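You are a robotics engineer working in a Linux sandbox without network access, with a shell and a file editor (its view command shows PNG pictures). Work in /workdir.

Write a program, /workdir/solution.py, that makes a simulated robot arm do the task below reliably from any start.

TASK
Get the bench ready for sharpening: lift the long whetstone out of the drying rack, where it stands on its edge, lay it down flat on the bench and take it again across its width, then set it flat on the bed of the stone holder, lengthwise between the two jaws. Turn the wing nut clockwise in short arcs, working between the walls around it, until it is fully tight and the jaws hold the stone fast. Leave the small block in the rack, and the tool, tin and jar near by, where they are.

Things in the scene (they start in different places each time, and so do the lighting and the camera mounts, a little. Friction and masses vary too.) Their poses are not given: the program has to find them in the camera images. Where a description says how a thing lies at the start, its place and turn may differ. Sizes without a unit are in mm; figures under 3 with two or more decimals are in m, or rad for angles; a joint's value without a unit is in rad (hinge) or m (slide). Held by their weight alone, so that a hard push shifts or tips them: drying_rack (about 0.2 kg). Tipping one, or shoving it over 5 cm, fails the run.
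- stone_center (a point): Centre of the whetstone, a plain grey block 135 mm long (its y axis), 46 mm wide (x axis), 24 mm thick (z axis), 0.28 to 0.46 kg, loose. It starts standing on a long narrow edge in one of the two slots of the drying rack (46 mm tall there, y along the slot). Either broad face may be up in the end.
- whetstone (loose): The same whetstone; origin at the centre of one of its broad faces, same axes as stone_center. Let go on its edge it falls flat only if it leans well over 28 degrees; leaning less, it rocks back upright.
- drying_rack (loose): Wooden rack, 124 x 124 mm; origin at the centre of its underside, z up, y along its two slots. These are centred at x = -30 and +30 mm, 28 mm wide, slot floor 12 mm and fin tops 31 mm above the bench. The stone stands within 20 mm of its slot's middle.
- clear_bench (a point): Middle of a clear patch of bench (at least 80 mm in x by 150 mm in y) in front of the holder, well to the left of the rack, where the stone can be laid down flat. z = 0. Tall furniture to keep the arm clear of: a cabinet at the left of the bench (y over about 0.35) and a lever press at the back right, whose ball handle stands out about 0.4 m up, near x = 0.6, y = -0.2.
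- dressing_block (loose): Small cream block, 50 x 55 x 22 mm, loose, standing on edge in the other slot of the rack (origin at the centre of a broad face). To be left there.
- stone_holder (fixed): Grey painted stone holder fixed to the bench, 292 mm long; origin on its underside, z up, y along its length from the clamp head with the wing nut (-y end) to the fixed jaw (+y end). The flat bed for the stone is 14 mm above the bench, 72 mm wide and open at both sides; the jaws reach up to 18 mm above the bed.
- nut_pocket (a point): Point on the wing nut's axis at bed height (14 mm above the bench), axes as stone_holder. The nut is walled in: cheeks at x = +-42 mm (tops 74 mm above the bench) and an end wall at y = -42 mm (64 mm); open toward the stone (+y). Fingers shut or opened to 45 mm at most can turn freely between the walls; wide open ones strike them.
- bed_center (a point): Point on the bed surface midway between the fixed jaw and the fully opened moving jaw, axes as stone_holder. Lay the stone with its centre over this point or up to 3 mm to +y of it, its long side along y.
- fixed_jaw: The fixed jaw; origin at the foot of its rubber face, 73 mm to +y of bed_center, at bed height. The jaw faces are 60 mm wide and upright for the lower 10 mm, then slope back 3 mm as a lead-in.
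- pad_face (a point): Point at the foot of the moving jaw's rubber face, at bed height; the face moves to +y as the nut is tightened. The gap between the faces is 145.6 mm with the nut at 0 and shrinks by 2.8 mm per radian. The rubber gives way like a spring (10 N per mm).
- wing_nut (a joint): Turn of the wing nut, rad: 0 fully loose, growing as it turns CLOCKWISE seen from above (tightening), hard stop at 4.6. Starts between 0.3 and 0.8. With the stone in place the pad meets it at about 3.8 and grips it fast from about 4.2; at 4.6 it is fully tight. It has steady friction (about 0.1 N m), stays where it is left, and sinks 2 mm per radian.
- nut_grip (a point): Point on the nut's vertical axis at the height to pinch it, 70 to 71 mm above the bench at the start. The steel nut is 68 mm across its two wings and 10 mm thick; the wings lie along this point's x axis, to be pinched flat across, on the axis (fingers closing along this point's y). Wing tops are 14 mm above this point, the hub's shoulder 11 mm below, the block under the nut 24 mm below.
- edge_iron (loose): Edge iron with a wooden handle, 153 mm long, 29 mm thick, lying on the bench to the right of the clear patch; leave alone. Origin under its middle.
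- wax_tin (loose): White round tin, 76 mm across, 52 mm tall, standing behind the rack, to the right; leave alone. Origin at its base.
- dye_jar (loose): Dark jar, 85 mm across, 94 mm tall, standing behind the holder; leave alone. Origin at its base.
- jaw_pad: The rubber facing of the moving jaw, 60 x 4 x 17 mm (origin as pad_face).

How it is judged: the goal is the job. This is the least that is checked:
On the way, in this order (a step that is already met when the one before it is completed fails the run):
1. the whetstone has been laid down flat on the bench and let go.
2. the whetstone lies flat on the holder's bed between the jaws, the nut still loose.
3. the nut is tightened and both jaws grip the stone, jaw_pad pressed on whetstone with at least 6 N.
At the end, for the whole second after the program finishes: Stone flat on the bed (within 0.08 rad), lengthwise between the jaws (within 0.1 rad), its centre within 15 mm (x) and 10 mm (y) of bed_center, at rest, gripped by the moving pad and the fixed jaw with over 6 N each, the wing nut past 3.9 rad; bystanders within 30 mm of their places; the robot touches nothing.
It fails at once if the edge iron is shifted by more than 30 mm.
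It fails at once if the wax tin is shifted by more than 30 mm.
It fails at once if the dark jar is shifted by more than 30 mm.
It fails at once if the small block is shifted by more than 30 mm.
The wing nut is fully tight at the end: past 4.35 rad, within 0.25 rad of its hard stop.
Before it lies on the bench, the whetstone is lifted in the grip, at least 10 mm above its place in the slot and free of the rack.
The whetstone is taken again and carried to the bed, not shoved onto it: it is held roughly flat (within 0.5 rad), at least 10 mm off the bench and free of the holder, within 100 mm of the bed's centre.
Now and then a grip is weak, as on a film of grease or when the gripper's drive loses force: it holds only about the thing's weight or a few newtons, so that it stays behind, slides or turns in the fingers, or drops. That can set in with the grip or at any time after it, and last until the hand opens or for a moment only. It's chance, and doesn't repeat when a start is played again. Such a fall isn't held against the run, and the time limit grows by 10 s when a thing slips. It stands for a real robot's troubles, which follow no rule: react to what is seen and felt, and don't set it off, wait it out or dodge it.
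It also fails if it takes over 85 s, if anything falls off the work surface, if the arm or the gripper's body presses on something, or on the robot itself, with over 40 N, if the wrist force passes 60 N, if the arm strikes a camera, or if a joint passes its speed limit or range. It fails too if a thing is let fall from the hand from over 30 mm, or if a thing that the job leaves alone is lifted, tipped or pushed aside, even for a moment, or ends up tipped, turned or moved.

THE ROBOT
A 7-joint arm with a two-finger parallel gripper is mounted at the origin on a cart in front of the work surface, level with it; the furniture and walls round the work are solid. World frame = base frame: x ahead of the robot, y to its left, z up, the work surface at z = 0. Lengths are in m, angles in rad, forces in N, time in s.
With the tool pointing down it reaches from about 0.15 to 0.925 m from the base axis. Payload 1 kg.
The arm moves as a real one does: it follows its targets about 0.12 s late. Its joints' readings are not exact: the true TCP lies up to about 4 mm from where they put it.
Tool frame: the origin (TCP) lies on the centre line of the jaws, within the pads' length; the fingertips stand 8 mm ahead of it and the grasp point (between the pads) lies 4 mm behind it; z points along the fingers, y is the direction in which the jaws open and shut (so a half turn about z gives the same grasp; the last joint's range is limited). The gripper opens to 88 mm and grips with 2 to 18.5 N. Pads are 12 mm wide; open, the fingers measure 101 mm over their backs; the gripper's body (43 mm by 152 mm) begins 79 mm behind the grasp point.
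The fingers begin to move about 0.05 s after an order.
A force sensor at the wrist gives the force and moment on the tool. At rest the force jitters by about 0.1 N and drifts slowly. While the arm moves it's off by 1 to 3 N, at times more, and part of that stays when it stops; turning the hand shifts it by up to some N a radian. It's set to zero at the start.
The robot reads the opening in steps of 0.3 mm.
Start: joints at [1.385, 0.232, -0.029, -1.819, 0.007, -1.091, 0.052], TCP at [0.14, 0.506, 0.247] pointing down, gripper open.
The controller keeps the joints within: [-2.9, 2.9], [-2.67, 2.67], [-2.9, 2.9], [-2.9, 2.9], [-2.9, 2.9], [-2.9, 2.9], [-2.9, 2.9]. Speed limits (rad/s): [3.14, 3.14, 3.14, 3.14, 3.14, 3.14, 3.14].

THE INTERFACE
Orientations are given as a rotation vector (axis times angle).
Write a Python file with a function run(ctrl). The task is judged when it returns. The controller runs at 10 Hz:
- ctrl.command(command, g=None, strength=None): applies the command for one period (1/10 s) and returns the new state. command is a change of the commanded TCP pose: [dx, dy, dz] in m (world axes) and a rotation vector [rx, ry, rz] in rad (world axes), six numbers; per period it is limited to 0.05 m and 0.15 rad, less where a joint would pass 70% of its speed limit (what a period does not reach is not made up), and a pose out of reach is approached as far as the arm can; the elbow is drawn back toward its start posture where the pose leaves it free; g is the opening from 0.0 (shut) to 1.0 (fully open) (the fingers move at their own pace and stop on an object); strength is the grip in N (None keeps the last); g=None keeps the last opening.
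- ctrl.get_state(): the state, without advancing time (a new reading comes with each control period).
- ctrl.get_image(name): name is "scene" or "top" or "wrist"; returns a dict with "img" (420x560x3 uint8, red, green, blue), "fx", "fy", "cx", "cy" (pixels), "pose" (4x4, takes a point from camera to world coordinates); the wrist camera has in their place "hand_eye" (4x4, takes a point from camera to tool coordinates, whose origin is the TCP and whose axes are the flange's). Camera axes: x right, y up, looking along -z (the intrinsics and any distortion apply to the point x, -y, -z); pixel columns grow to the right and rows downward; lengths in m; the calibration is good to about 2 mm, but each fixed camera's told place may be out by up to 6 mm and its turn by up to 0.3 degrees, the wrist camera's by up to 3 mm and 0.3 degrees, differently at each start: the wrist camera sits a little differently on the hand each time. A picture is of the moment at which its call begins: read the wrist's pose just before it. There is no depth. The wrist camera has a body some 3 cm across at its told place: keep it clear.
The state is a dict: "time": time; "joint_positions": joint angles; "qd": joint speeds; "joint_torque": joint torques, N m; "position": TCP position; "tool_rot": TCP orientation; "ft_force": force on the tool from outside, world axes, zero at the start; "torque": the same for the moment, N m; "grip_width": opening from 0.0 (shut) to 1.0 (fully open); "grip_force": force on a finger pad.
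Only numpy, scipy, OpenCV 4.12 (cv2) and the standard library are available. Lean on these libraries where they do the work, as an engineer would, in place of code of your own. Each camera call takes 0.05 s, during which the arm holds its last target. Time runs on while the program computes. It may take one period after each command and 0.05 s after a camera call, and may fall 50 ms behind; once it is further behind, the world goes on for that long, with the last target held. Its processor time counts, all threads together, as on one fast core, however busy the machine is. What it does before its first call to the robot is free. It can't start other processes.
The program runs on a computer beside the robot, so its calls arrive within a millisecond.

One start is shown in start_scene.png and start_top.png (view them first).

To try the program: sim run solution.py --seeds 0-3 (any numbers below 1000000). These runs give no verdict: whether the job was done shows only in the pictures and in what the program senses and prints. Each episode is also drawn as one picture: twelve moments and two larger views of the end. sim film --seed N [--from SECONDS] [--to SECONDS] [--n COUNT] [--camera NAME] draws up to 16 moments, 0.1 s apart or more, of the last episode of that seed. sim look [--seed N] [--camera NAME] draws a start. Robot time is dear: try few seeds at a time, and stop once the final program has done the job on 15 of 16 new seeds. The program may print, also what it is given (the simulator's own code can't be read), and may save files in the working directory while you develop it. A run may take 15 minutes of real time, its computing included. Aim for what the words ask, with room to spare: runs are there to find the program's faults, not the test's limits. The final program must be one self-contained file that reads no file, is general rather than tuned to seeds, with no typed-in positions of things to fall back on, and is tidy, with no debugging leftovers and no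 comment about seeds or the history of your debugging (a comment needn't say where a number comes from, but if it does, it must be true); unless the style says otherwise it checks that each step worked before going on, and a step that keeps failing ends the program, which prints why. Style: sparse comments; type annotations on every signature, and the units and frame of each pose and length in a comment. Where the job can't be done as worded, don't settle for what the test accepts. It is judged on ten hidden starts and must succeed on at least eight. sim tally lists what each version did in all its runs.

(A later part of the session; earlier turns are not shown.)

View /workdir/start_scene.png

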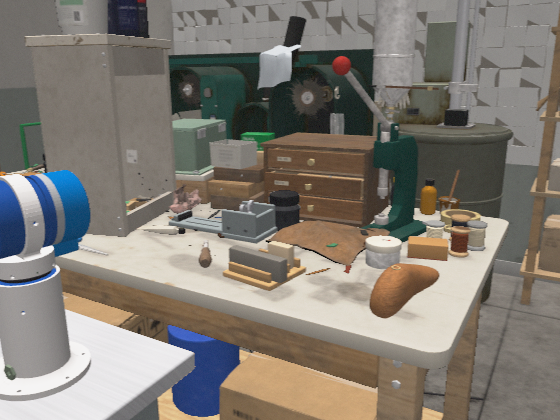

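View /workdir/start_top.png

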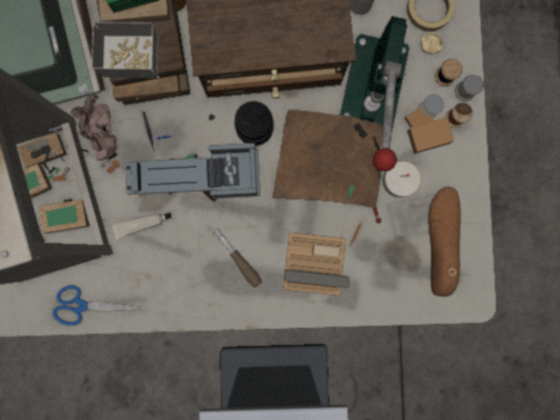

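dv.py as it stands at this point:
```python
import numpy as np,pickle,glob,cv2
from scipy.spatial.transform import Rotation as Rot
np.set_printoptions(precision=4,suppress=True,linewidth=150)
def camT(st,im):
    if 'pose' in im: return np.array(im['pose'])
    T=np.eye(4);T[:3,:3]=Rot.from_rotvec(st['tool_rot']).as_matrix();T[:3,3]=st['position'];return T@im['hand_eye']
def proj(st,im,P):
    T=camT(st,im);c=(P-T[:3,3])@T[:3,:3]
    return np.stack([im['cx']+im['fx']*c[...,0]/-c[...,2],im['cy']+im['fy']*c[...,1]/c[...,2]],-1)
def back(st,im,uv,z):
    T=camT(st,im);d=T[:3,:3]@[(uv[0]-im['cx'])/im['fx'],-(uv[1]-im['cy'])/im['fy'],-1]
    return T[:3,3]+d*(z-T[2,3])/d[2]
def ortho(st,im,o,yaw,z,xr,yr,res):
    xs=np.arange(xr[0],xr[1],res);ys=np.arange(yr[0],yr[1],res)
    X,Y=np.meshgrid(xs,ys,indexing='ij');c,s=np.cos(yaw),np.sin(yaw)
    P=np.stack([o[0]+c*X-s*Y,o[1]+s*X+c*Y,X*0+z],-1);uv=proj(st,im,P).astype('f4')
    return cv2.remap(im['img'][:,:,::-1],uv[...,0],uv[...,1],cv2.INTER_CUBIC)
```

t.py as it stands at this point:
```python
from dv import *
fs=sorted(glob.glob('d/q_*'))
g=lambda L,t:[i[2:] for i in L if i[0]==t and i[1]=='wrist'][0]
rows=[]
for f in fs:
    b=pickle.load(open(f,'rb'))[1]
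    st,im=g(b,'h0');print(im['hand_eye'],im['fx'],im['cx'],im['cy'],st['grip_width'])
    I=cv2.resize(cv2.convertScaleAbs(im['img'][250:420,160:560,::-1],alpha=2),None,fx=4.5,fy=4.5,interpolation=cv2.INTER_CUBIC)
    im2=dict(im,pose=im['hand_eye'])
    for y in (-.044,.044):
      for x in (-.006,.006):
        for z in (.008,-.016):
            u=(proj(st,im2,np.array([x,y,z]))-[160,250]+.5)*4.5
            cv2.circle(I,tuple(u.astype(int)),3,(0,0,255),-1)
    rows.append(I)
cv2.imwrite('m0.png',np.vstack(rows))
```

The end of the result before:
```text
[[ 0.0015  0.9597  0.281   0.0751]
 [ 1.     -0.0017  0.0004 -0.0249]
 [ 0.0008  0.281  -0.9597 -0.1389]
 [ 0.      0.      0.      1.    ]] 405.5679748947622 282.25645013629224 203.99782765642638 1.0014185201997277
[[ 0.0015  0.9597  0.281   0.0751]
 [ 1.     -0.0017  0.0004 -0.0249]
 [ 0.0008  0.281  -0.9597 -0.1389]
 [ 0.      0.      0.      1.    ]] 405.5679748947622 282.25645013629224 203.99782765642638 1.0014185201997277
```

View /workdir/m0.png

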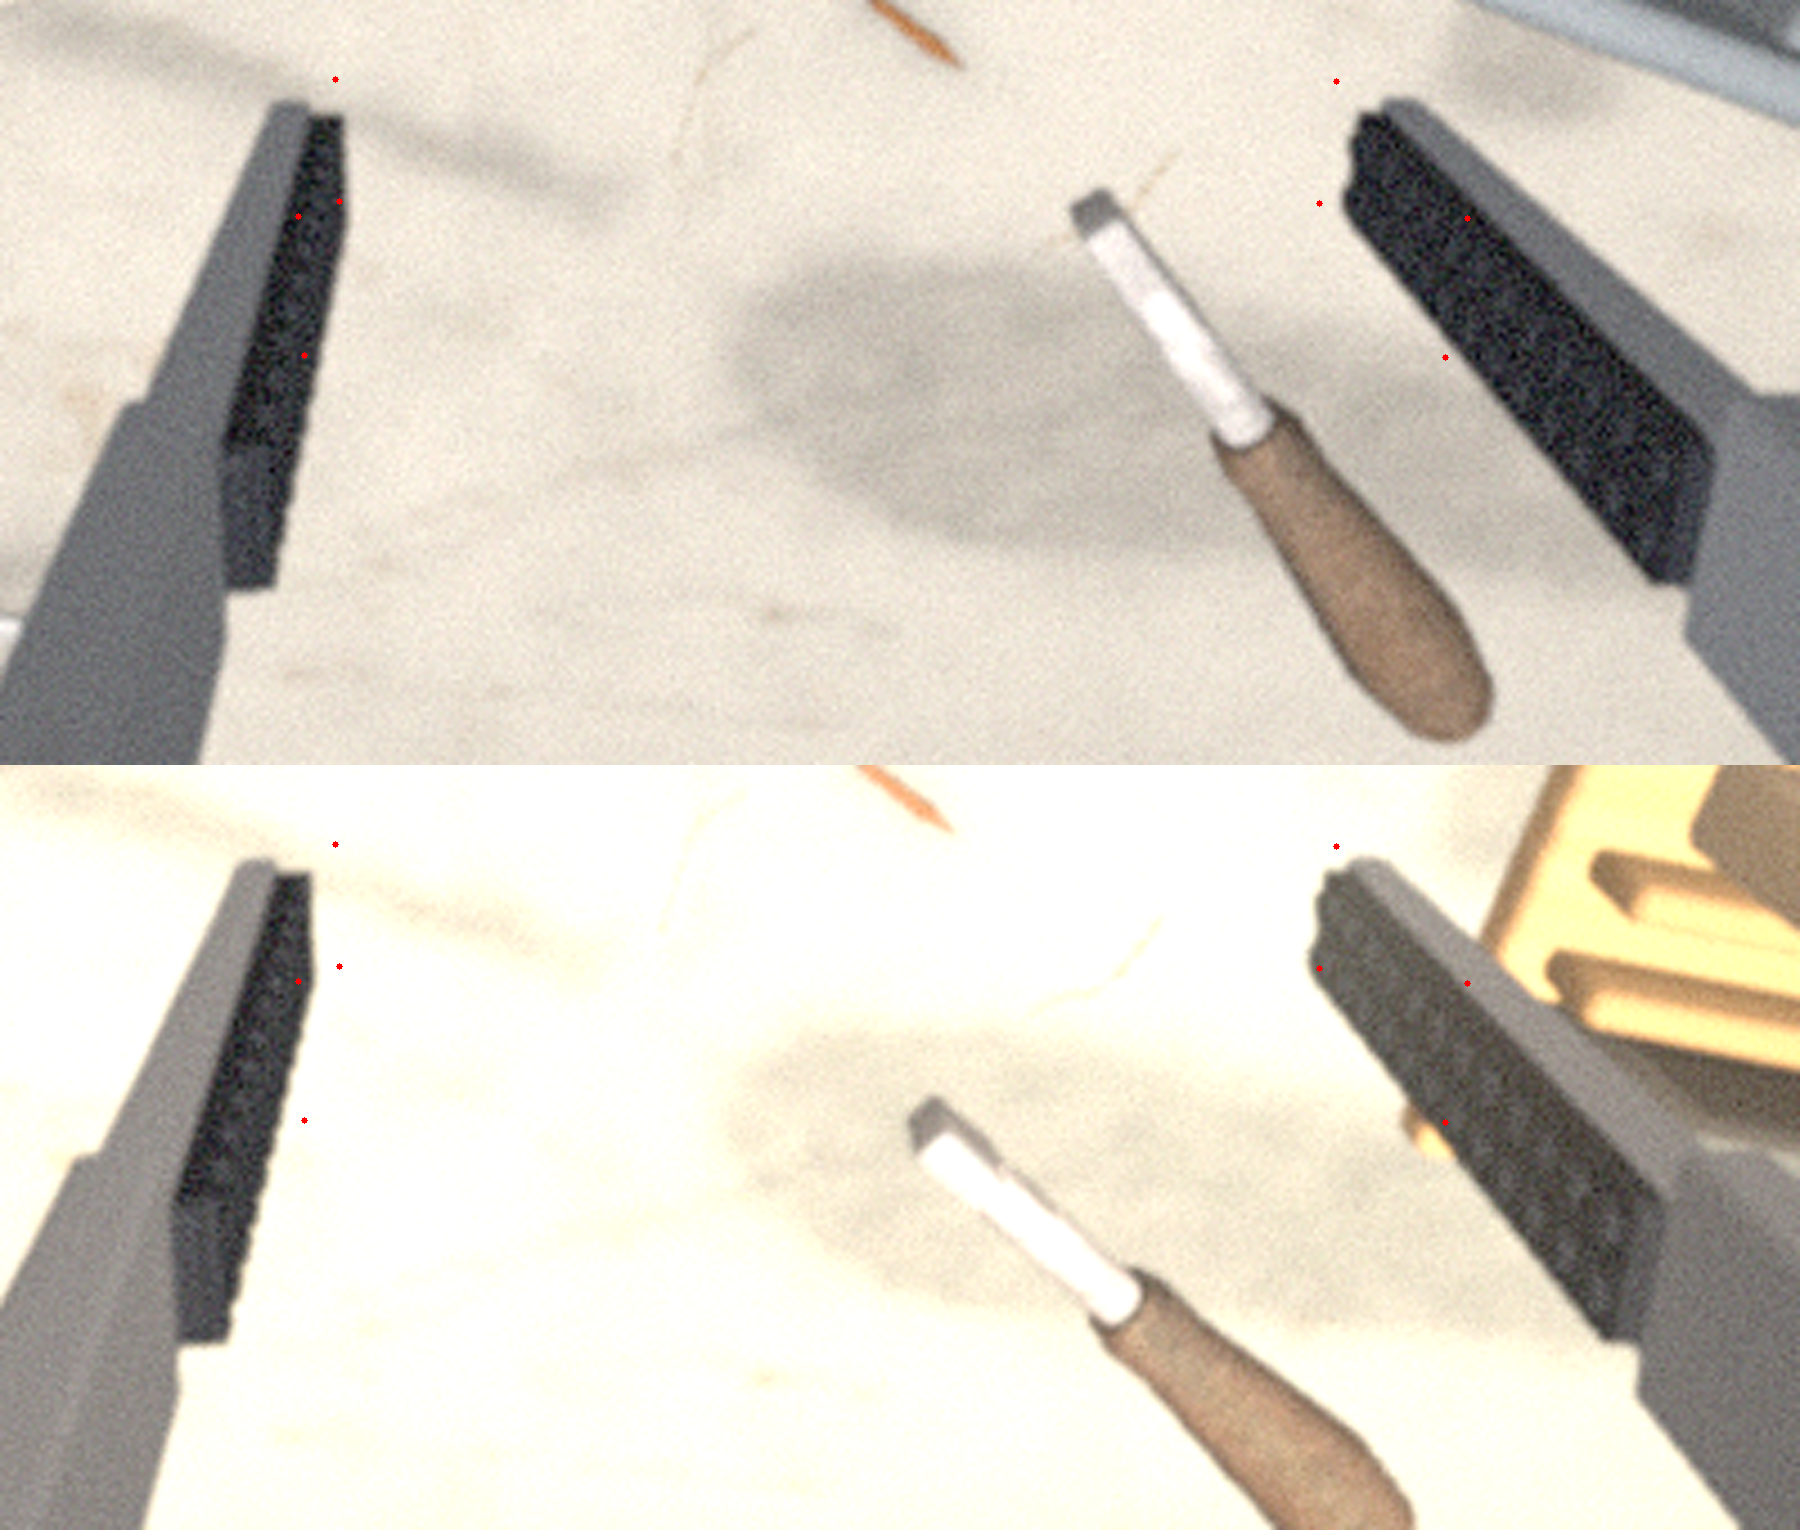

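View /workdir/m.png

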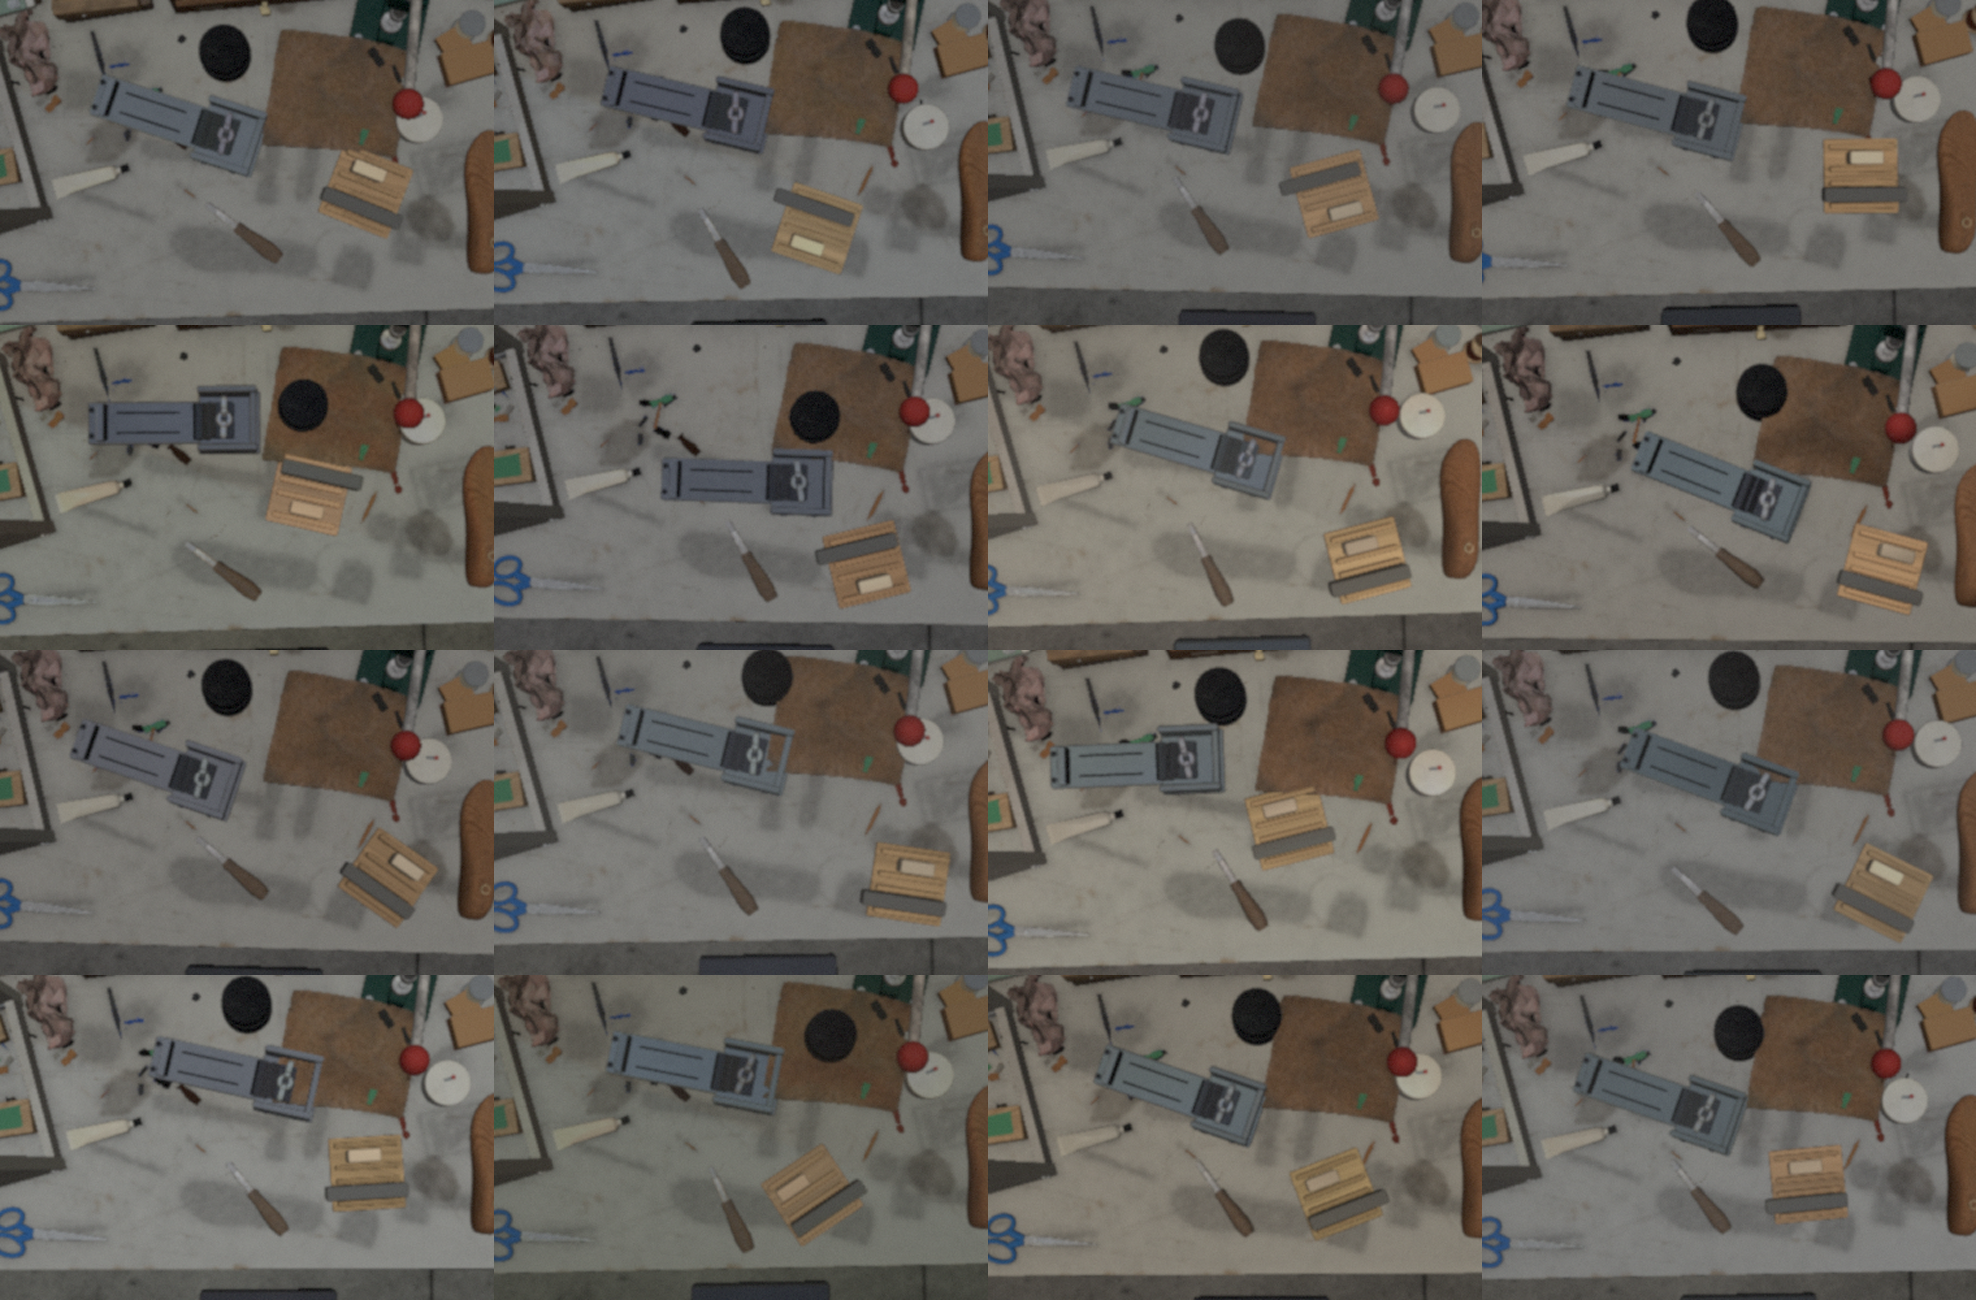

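```bash
cd /workdir; cat > p1.py <<'E'
"""Move the whetstone from the drying rack into the stone holder and clamp it there.

Lengths are in m, angles in rad, forces in N and moments in N m. A pose is a 4x4 matrix
that takes points from a thing's own frame to the world (base) frame unless noted.
Own frames, all with z up:
  stone   centre of whichever face is on top, y along its length
  holder  bed_center, y toward the fixed jaw
  rack    centre of its underside, y along the slots, the stone's slot at -x
  nut     nut_grip, x along the wings
"""
from __future__ import annotations

from dataclasses import dataclass, replace
from typing import Any, Callable, Iterable, Sequence

import cv2
import numpy as np
from numpy.linalg import inv, norm
from scipy.optimize import least_squares
from scipy.spatial.transform import Rotation

Array = np.ndarray
Pose = np.ndarray
Box = tuple[float, float, float, float]  # x from, x to, y from, y to; m, in a thing's own frame

# Stone, m.
LENGTH, WIDTH, THICKNESS = 0.135, 0.046, 0.024

# Rack frame, m.
SLOT_X, SLOT_FLOOR = 0.030, 0.012

# Holder frame, m; the bed is BED_Z above the bench.
BED_Z = 0.014
FIXED_JAW_Y, NUT_Y = 0.073, -0.1273
GROOVES = [(x - 0.0012, x + 0.0012, -0.049, 0.057) for x in (-0.017, 0.017)]

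# Tool frame, m.
MAX_OPENING = 0.088
PAD_HALF_WIDTH, PAD_THICKNESS, PAD_TIP_Z, PAD_ROOT_Z = 0.006, 0.003, 0.006, -0.036


class StepFailed(Exception):
    """A step did not work and cannot be put right."""


# ---------------------------------------------------------------- geometry

def pose_of(position: Sequence[float] = (0, 0, 0), rotvec: Sequence[float] = (0, 0, 0)) -> Pose:
    pose = np.eye(4)
    pose[:3, :3] = cv2.Rodrigues(np.array(rotvec, float))[0]
    pose[:3, 3] = position
    return pose


def level(position: Sequence[float], yaw: float = 0.0) -> Pose:
    return pose_of(position, (0, 0, yaw))


def rotvec_of(pose: Pose) -> Array:
    return Rotation.from_matrix(pose[:3, :3]).as_rotvec()


def yaw_of(pose: Pose) -> float:
    return float(np.arctan2(pose[1, 0], pose[0, 0]))


def tilt_of(pose: Pose) -> float:
    return float(np.arccos(min(1.0, abs(pose[2, 2]))))


def wrap(angle: float, period: float = 2 * np.pi) -> float:
    return (angle + period / 2) % period - period / 2


def apply(pose: Pose, points: Array) -> Array:
    return points @ pose[:3, :3].T + pose[:3, 3]


def outline(box: Box) -> Array:
    """The box's four edges (4 x 2 x 3, m) at z = 0, anticlockwise seen from above."""
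    x0, x1, y0, y1 = box
    corners = np.array([(x0, y0, 0), (x1, y0, 0), (x1, y1, 0), (x0, y1, 0)])
    return np.stack([corners, np.roll(corners, -1, axis=0)], axis=1)


def centred(size_x: float, size_y: float) -> Box:
    return -size_x / 2, size_x / 2, -size_y / 2, size_y / 2


# ---------------------------------------------------------------- vision tools

@dataclass(frozen=True)
class View:
    img: Array
    visible: Array  # 1 where the picture is not hidden by the hand
    projection: Array  # 3x4, world (m) to pixels

    @staticmethod
    def of(shot: dict[str, Any], camera: Pose) -> View:
        intrinsics = np.array([[shot["fx"], 0, shot["cx"]], [0, shot["fy"], shot["cy"]], [0, 0, 1]])
        img = cv2.GaussianBlur(shot["img"].astype(np.float32), (0, 0), 0.7)
        projection = intrinsics @ np.diag([1, -1, -1]) @ inv(camera)[:3]
        return View(img, np.ones(img.shape[:2], np.float32), projection)

    def project(self, points: Array) -> Array:
        scaled = points @ self.projection[:, :3].T + self.projection[:, 3]
        return scaled[..., :2] / scaled[..., 2:]

    def rectify(self, frame: Pose, box: Box, cell: float) -> Array:
        """The picture on a box of the frame's xy plane: rows along x, `cell` m a pixel."""
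        x0, x1, y0, y1 = box
        grid = np.array([[0, cell, x0 + cell / 2], [cell, 0, y0 + cell / 2], [0, 0, 0], [0, 0, 1]])
        size = round((y1 - y0) / cell), round((x1 - x0) / cell)
        return cv2.warpPerspective(self.img, self.projection @ frame @ grid, size,
                                   flags=cv2.INTER_LINEAR | cv2.WARP_INVERSE_MAP)

    def colour(self, frame: Pose, box: Box) -> Array:
        return np.median(self.rectify(frame, box, 0.002), axis=(0, 1))

    def grey(self) -> View:
        return replace(self, img=cv2.cvtColor(self.img, cv2.COLOR_RGB2GRAY))


def search(view: View, patches: Sequence[tuple[Box, float]], around: Pose, reach: float,
           turns: Iterable[float], cell: float) -> tuple[Pose, float]:
    """Best pose and correlation of a pattern, within `reach` m of `around` and in its plane.

    The pattern is boxes of given shade painted in order; the first one is its extent.
    """
    x0, x1, y0, y1 = patches[0][0]
    rows, columns = round((x1 - x0) / cell), round((y1 - y0) / cell)
    x, y = np.meshgrid(x0 + cell * (np.arange(rows) + 0.5), y0 + cell * (np.arange(columns) + 0.5),
                       indexing="ij")
    pattern = np.zeros(x.shape, np.float32)
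    for (left, right, near, far), shade in patches:
        cover = (np.clip(np.minimum(x - left, right - x) / cell + 0.5, 0, 1)
                 * np.clip(np.minimum(y - near, far - y) / cell + 0.5, 0, 1))
        pattern += cover * (shade - pattern)
    best = around, -1.0
    for turn in turns:
        frame = around @ level((0, 0, 0), turn)
        plan = view.rectify(frame, (x0 - reach, x1 + reach, y0 - reach, y1 + reach), cell)
        scores = cv2.matchTemplate(plan, pattern, cv2.TM_CCOEFF_NORMED)
        _, score, _, (column, row) = cv2.minMaxLoc(scores)
        if score > best[1]:
            best = frame @ level((row * cell - reach, column * cell - reach, 0)), score
    return best


def find_edges(view: View, pixels: Array, normals: Array, reach: float) -> Array:
    """Offset in pixels, along each outward normal, of the innermost clear edge; nan if none.

    In a grey view only steps from dark inside to light outside count.
    """
    steps = np.arange(-reach - 1, reach + 1.25, 0.5)
    spots = (pixels[:, None] + steps[:, None] * normals[:, None]).astype(np.float32)
    profiles = cv2.remap(view.img, spots, None, cv2.INTER_LINEAR)
    slope = profiles[:, 2:] - profiles[:, :-2]
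    strength = slope if slope.ndim == 2 else norm(slope, axis=2) / np.sqrt(3)
    before, here, after = strength[:, :-2], strength[:, 1:-1], strength[:, 2:]
    least = np.maximum(2.5, 0.25 * here.max(axis=1, keepdims=True))
    peaks = (here > before) & (here >= after) & (here > least)
    first = np.arange(len(pixels)), peaks.argmax(axis=1)
    bend = np.minimum(before[first] - 2 * here[first] + after[first], -1e-6)
    offsets = steps[2:-2][first[1]] + 0.25 * (before[first] - after[first]) / bend
    return np.where(peaks.any(axis=1), offsets, np.nan)


def fit_edges(view: View, edges: Array, guess: Pose, spread: Sequence[float],
              reaches: Sequence[float]) -> tuple[Pose, float]:
    """Pose that lays a thing's edges (own frame, m) on the picture's, and the share that agree.

    `spread` is how far the guess may be out along and about its own axes (m, rad);
    `reaches` are the search widths of the successive passes, in pixels.
    """
    counts = np.clip(norm(edges[:, 1] - edges[:, 0], axis=1) / 0.003, 6, 30).astype(int)
    points = np.vstack([np.linspace(a, b, n + 4)[2:-2] for (a, b), n in zip(edges, counts)])
    ahead = points + 0.01 * np.repeat(edges[:, 1] - edges[:, 0], counts, axis=0)

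    def placed(change: Array) -> Pose:
        return guess @ pose_of(*np.split(change * spread, 2))

    def misses(change: Array) -> Array:
        gaps = np.sum((view.project(apply(placed(change), points[found])) - targets) * normals, 1)
        return np.r_[gaps, 0.3 * change]

    change, share = np.zeros(6), 0.0
    for reach in reaches:
        pixels = view.project(apply(placed(change), points))
        along = view.project(apply(placed(change), ahead)) - pixels
        normals = along[:, ::-1] * (-1, 1) / norm(along, axis=1, keepdims=True)
        offsets = find_edges(view, pixels, normals, reach)
        seen = cv2.remap(view.visible, pixels[None].astype(np.float32), None, cv2.INTER_LINEAR)[0] > 0.9
        found = seen & np.isfinite(offsets)
        if found.sum() < 12:
            return guess, 0.0
        normals = normals[found]
        targets = pixels[found] + offsets[found, None] * normals
        fit = least_squares(misses, change, loss="cauchy", f_scale=reach / 4, ftol=1e-3, max_nfev=15)
        change = fit.x
        share = np.sum(np.abs(fit.fun[:-6]) < 1.0) / max(seen.sum(), len(points) / 2)
    return placed(change), float(share)


# ---------------------------------------------------------------- things in the pictures

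def pad_edges(opening: float) -> Array:
    """Edges of the finger pads that the wrist camera sees against the bench; tool frame, m."""
    x, y, back = PAD_HALF_WIDTH, opening / 2, opening / 2 + PAD_THICKNESS
    chain = np.array([(x, back, PAD_TIP_Z), (x, y, PAD_TIP_Z), (-x, y, PAD_TIP_Z),
                      (-x, y, PAD_ROOT_Z), (-x, back, PAD_ROOT_Z)])
    right = np.stack([chain[:-1], chain[1:]], axis=1)
    return np.vstack([right, right[:, ::-1] * (1, -1, 1)])


def mask_hand(view: View, tool: Pose, opening: float) -> None:
    x, y = np.meshgrid((-1, 1), (0, 1))
    sections = [np.c_[x.ravel() * half, opening / 2 - 0.001 + y.ravel() * thick, np.full(4, z)]
                for half, thick, z in ((0.008, 0.009, 0.009), (0.016, 0.032, -0.075))]
    for side in (-1, 1):
        corners = view.project(apply(tool, np.vstack(sections) * (1, side, 1)))
        cv2.fillConvexPoly(view.visible, cv2.convexHull(corners.astype(np.int32)), 0)
    view.visible[-22:] = 0


BED_PATTERN = [((-0.032, 0.032, -0.066, 0.076), 1.0), ((-0.030, 0.030, FIXED_JAW_Y, 0.080), 0.25),
               *((groove, 0.25) for groove in GROOVES)]
HOLDER_PATTERN = [((-0.034, 0.034, -0.166, 0.096), 1.0), *BED_PATTERN[1:],
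                  ((-0.030, 0.030, -0.146, -0.072), 0.55), ((-0.030, 0.030, -0.079, -0.072), 0.25),
                  ((-0.028, 0.028, NUT_Y - 0.008, NUT_Y + 0.008), 0.9)]
RACK_PATTERN = [(centred(0.160, 0.160), 0.0), (centred(0.124, 0.124), 1.0),
                ((-SLOT_X - 0.012, -SLOT_X + 0.012, -0.062, 0.062), 0.0),
                ((SLOT_X - 0.011, SLOT_X + 0.011, -0.025, 0.025), 0.6)]
HOLDER_EDGES = np.vstack([*map(outline, GROOVES), outline((-0.03, 0.03, FIXED_JAW_Y, 0.08))[:1]])

# The part of the world that the top picture is searched in: its middle and half size, m.
WORK_AREA, WORK_REACH = np.array([0.55, 0.0, 0.0]), 0.32


def bench_colour(top: View) -> Array:
    plan = top.rectify(level(WORK_AREA), centred(0.45, 2 * WORK_REACH), 0.005).reshape(-1, 3)
    plain = np.ptp(plan, axis=1) < 0.25 * plan.max(axis=1)
    return np.percentile(plan[plain], 65, axis=0).astype(np.float32)


def spot_holder(top: View) -> Pose:
    holder, score = search(top.grey(), HOLDER_PATTERN, level(WORK_AREA + (0, 0, BED_Z)), WORK_REACH,
                           np.arange(-0.9, 0.91, 0.04), 0.003)
    print('holder', score)
    if score < 0.5:
        raise StepFailed("the stone holder is not in the top picture")
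    return holder


def spot_rack(top: View) -> Pose:
    balanced = top.img / bench_colour(top)
    wood = replace(top, img=np.clip(balanced[..., 0] - balanced[..., 2], 0, None))
    rack, score = search(wood, RACK_PATTERN, level(WORK_AREA + (0, 0, 0.03)), WORK_REACH,
                         np.arange(-np.pi, np.pi, 0.07), 0.005)
    print('rack', score)
    if score < 0.5:
        raise StepFailed("the drying rack is not in the top picture")
    return level((*rack[:2, 3], 0), yaw_of(rack))
E
cat > t.py <<'E'
from dv import *
exec(open('p1.py').read())
import time
fs=sorted(glob.glob('d/q_*'))
D=[pickle.load(open(f,'rb'))[1] for f in fs]
top=D[0][1][3]
print(D[1][1][3]['pose'],top['pose'])
out=[]
for i in [1,2,3,4]+list(range(6,22)):
    im=dict(top,img=cv2.imread(f'pics/look_{i}.png')[:,:,::-1]);v=View.of(im,im['pose'])
    t=time.process_time();h=spot_holder(v);r=spot_rack(v);print(i,time.process_time()-t,h[:2,3],yaw_of(h),r[:2,3],yaw_of(r),bench_colour(v),v.colour(r@level((-.03,0,.058)),centred(.01,.06))/bench_colour(v),v.colour(h,centred(.01,.06))/bench_colour(v))
    I=im['img'][:,:,::-1].copy()
    for T,pat in((h,HOLDER_PATTERN),(r@level((0,0,.03)),RACK_PATTERN)):
        for b,_ in pat[1:]: cv2.polylines(I,[(v.project(apply(T,outline(b)[:,0]))*16).astype('i4')],True,(0,255,0),1,shift=4)
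    out.append(I[90:340,70:450])
cv2.imwrite('m.png',np.vstack([np.hstack(out[k:k+5]) for k in range(0,20,5)]))
for b in D:
    he=None
    for tag,n,st,im in b:
        if n!='wrist':continue
        v=View.of(im,im['hand_eye']).grey()
        T,sh=fit_edges(v,pad_edges(st['grip_width']*.088),np.eye(4),[.003]*3+[1e-5]*3,(12,5,2))
        print(tag,T[:3,3]*1e3,sh)
        if tag=='h0': he=inv(T)@im['hand_eye']
    t=b[1][3];h=spot_holder(View.of(t,t['pose']));print(h[:3,3],yaw_of(h))
    for tag,n,st,im in b:
        if n!='wrist' or tag not in('bed','h0','h1','h2'):continue
        tool=pose_of(st['position'],st['tool_rot'])
        v=View.of(im,tool@he);mask_hand(v,tool,st['grip_width']*.088);v=v.grey()
        t=time.process_time()
        g,sc=search(v,BED_PATTERN,h,.02,np.arange(-.06,.061,.015),.001)
        T,sh=fit_edges(v,HOLDER_EDGES,g,[.002,.002,.004,1e-4,1e-4,.02],(4,2))
        print(tag,sc,T[:3,3]*1e3,yaw_of(T),sh,time.process_time()-t)
# ball
b=D[0]
A=[];B=[]
for (tag,n,st,im) in b[:2]:
    I=im['img'].astype(int);m=((I[...,0]>2.2*I[...,1])&(I[...,0]>70)).astype('u1');k,l,s,c=cv2.connectedComponentsWithStats(m);j=1+s[1:,4].argmax();print(n,c[j],s[j])
    o=im['pose'][:3,3];d=back(st,im,c[j],0.3)-o;d/=norm(d);M=np.eye(3)-np.outer(d,d);A.append(M);B.append(M@o)
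print(np.linalg.lstsq(np.vstack(A),np.hstack(B),rcond=None)[0])
E
python3 t.py
```

View /workdir/m.png

```text
[[-0.0193  0.9994 -0.0275  0.5188]
 [-0.9998 -0.0191  0.0065 -0.0073]
 [ 0.006   0.0276  0.9996  1.381 ]
 [ 0.      0.      0.      1.    ]] [[ 0.0027  0.9986 -0.0521  0.519 ]
 [-1.      0.0028  0.0013  0.0034]
 [ 0.0014  0.0521  0.9986  1.3855]
 [ 0.      0.      0.      1.    ]]
holder 0.7910247445106506
rack 1.0
1 0.31864717900000006 [0.6571 0.1198] -0.3799999999999995 [0.1838 0.0005] -2.5815926535897944 [132.771  128.3359 119.3475] [0.329  0.3549 0.3832] [0.8807 0.9498 1.0301]
holder 0.7892192602157593
rack 1.0
2 0.23811163000000013 [0.6747 0.2429] 0.06000000000000083 [0.1355 0.0588] -2.5815926535897944 [126.841  126.3782 111.8909] [1.0382 1.1193 1.2035] [0.6721 0.7269 0.8514]
holder 0.7506422400474548
rack 0.9020258188247681
3 0.23819369899999998 [0.6613 0.1331] -0.29999999999999943 [ 0.5422 -0.1636] 2.878407346410193 [133.283  128.9827 119.4927] [0.6709 0.6766 0.6857] [0.7668 0.8593 0.9661]
holder 0.7172136306762695
rack 1.0
4 0.2172365860000003 [0.6613 0.1376] -0.09999999999999931 [0.1742 0.0064] -2.5815926535897944 [132.3913 127.6986 120.4973] [0.2918 0.3047 0.3361] [0.818  0.8757 0.9893]
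holder 0.8037185072898865
rack 0.8894742131233215
6 0.21279940400000008 [0.6448 0.1915] -0.29999999999999943 [ 0.5181 -0.1606] -0.41159265358979935 [117.5332 117.2222 113.3008] [0.6626 0.6613 0.6655] [0.7535 0.8111 0.9019]
holder 0.6970386505126953
rack 0.9626272320747375
7 0.20681198599999995 [0.6679 0.1653] -0.21999999999999942 [ 0.4557 -0.0891] 2.8084073464101937 [117.7545 118.2963 116.157 ] [0.6641 0.6655 0.6727] [0.6752 0.7032 0.8111]
holder 0.6859862208366394
rack 1.0
8 0.21368476000000003 [0.6696 0.2141] -0.21999999999999942 [0.2134 0.0191] -2.5815926535897944 [114.0788 113.2474 109.7729] [0.3272 0.3495 0.3814] [0.731  0.782  0.8662]
holder 0.8015910983085632
rack 0.9647907614707947
9 0.18204170699999978 [0.6663 0.1998] -0.25999999999999945 [ 0.5415 -0.1801] 0.00840734641019969 [119.7262 118.0667 113.5012] [0.6637 0.6625 0.6637] [0.7035 0.7538 0.8237]
holder 0.7106651067733765
rack 0.7986147403717041
10 0.16809206599999982 [0.672  0.1996] -0.01999999999999924 [ 0.5571 -0.0676] 2.9484073464101925 [123.0871 123.4477 115.5578] [0.6665 0.6681 0.6832] [0.6595 0.6999 0.8299]
holder 0.7225661873817444
rack 0.9567293524742126
11 0.16586987500000028 [0.5733 0.0665] -0.01999999999999924 [ 0.4384 -0.172 ] -2.9315926535897936 [118.8489 117.8724 114.7322] [0.6588 0.6604 0.6645] [0.6781 0.7221 0.8198]
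holder 0.7448409795761108
rack 1.0
12 0.1627604060000003 [0.6441 0.1384] -0.29999999999999943 [0.2255 0.0102] -0.20159265358979983 [138.5686 133.9004 122.6412] [0.4772 0.4946 0.5522] [0.7231 0.7954 0.8893]
holder 0.7770696878433228
rack 0.9425097703933716
13 0.14459827599999997 [0.5869 0.0897] -0.3799999999999995 [ 0.4278 -0.2151] -0.27159265358979967 [124.1268 119.8644 112.1642] [0.6631 0.6674 0.6768] [0.7427 0.8434 0.9449]
holder 0.6867645382881165
rack 1.0
14 0.22979454399999977 [0.6569 0.2274] -0.3399999999999995 [0.175 0.055] -2.6515926535897942 [118.2528 116.4405 111.5795] [0.2849 0.2931 0.3174] [0.7764 0.8054 0.8959]
holder 0.7492684721946716
rack 1.0
15 0.23695907100000024 [0.6864 0.1355] -0.25999999999999945 [ 0.2402 -0.0235] -3.0015926535897934 [122.644  121.7425 117.6613] [0.3327 0.3562 0.3772] [0.7657 0.8284 0.8997]
holder 0.7981421947479248
rack 0.8589968681335449
16 0.22764753999999954 [0.6447 0.2411] 0.06000000000000083 [ 0.5413 -0.0531] 0.2184073464101992 [139.2477 135.3974 124.4809] [0.6724 0.6704 0.6772] [0.7194 0.7921 0.8714]
holder 0.7078007459640503
rack 1.0
17 0.21492305599999995 [0.6377 0.11  ] -0.3399999999999995 [0.2259 0.0474] -3.0715926535897933 [121.0377 120.2296 116.8959] [0.2871 0.3041 0.3161] [0.6646 0.7374 0.7992]
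holder 0.7042977809906006
rack 1.0
18 0.24531626200000023 [0.6769 0.0956] -0.21999999999999942 [0.2018 0.    ] -2.5815926535897944 [131.7639 131.7852 127.5129] [0.3043 0.3093 0.3311] [0.7271 0.7617 0.8474]
holder 0.7969570755958557
rack 1.0
19 0.2247800240000002 [0.6891 0.1556] -0.17999999999999938 [0.1991 0.0043] -2.5815926535897944 [111.0669 111.3593 103.4891] [0.3706 0.3826 0.4049] [0.7838 0.8685 1.0127]
holder 0.7050533890724182
rack 0.9431455731391907
20 0.2319977609999997 [0.6549 0.1676] -0.3399999999999995 [ 0.4709 -0.1311] 0.3584073464101988 [129.0418 123.3261 112.2066] [0.6821 0.6832 0.6841] [0.7312 0.8291 0.9231]
holder 0.6929638385772705
rack 0.9495552778244019
21 0.25794220099999965 [0.6411 0.1916] -0.3399999999999995 [ 0.4873 -0.0952] 0.07840734641019954 [121.9647 121.3023 118.3819] [0.6878 0.6865 0.6863] [0.7251 0.7939 0.8477]
start [-0.1439  1.3837 -4.208 ] 0.6774193548387096
patch [ 0.0161  1.3055 -3.5897] 0.6451612903225806
rack [ 0.0332  1.2121 -0.5921] 0.5967741935483871
nut [-0.0499  1.3341 -4.3461] 0.6774193548387096
bed [-0.1315  1.1748 -0.3825] 0.6129032258064516
h0 [-0.0116  1.243  -1.2402] 0.5967741935483871
h1 [-0.3111  1.6212 -4.1482] 0.6451612903225806
h2 [-14.558    7.3394  20.3847] 0.27419354838709675
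holder 0.792198896408081
[0.6571 0.1198 0.014 ] -0.3799999999999995
bed 0.8796908259391785 [652.5655 118.6678  11.9969] -0.3805077202000993 0.8658536585365854 0.07424825100000021
h0 0.9109129309654236 [652.64   124.1625  12.0397] -0.37914124608065336 1.0 0.0561570859999998
h1 0.7871010303497314 [656.4504 124.9092  14.7194] -0.37885949281344244 1.0 0.05107001399999955
h2 0.9133729934692383 [656.4328 125.0543  14.3066] -0.3789222534680225 1.0 0.053468510999999275
start [ 0.3226 -1.732  -1.193 ] 0.5967741935483871
patch [ 0.2965 -1.6256 -5.2894] 0.6612903225806451
rack [ 0.3353 -1.7411 -1.0462] 0.5967741935483871
nut [ 0.2811 -1.5237 -5.1781] 0.7419354838709677
bed [ 0.3502 -1.6588 -5.1539] 0.7419354838709677
h0 [ 0.3593 -1.7029 -4.7754] 0.6290322580645161
h1 [ 1.0657 -1.8827 -6.1349] 0.8548387096774194
h2 [  4.5315  -0.2816 -10.2879] 0.2903225806451613
holder 0.744266927242279
[0.646  0.2202 0.014 ] 0.06000000000000083
bed 0.8912706971168518 [649.5462 214.6304   8.3179] 0.04870547088908642 1.0 0.07292980400000104
h0 0.9084303379058838 [648.3895 217.8035  10.1377] 0.04993230302765654 1.0 0.07217450699999972
h1 0.4076189696788788 [651.7575 218.0435  11.9536] 0.04903405748266784 1.0 0.060176796000000365
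h2 0.8824039697647095 [651.6964 218.2208  11.4231] 0.048833697421419346 1.0 0.0658967490000002
scene [345.1255  49.2738] [337  41  18  18 263]
top [397.7147 165.0733] [387 155  23  21 382]
[ 0.6285 -0.1879  0.4148]
```

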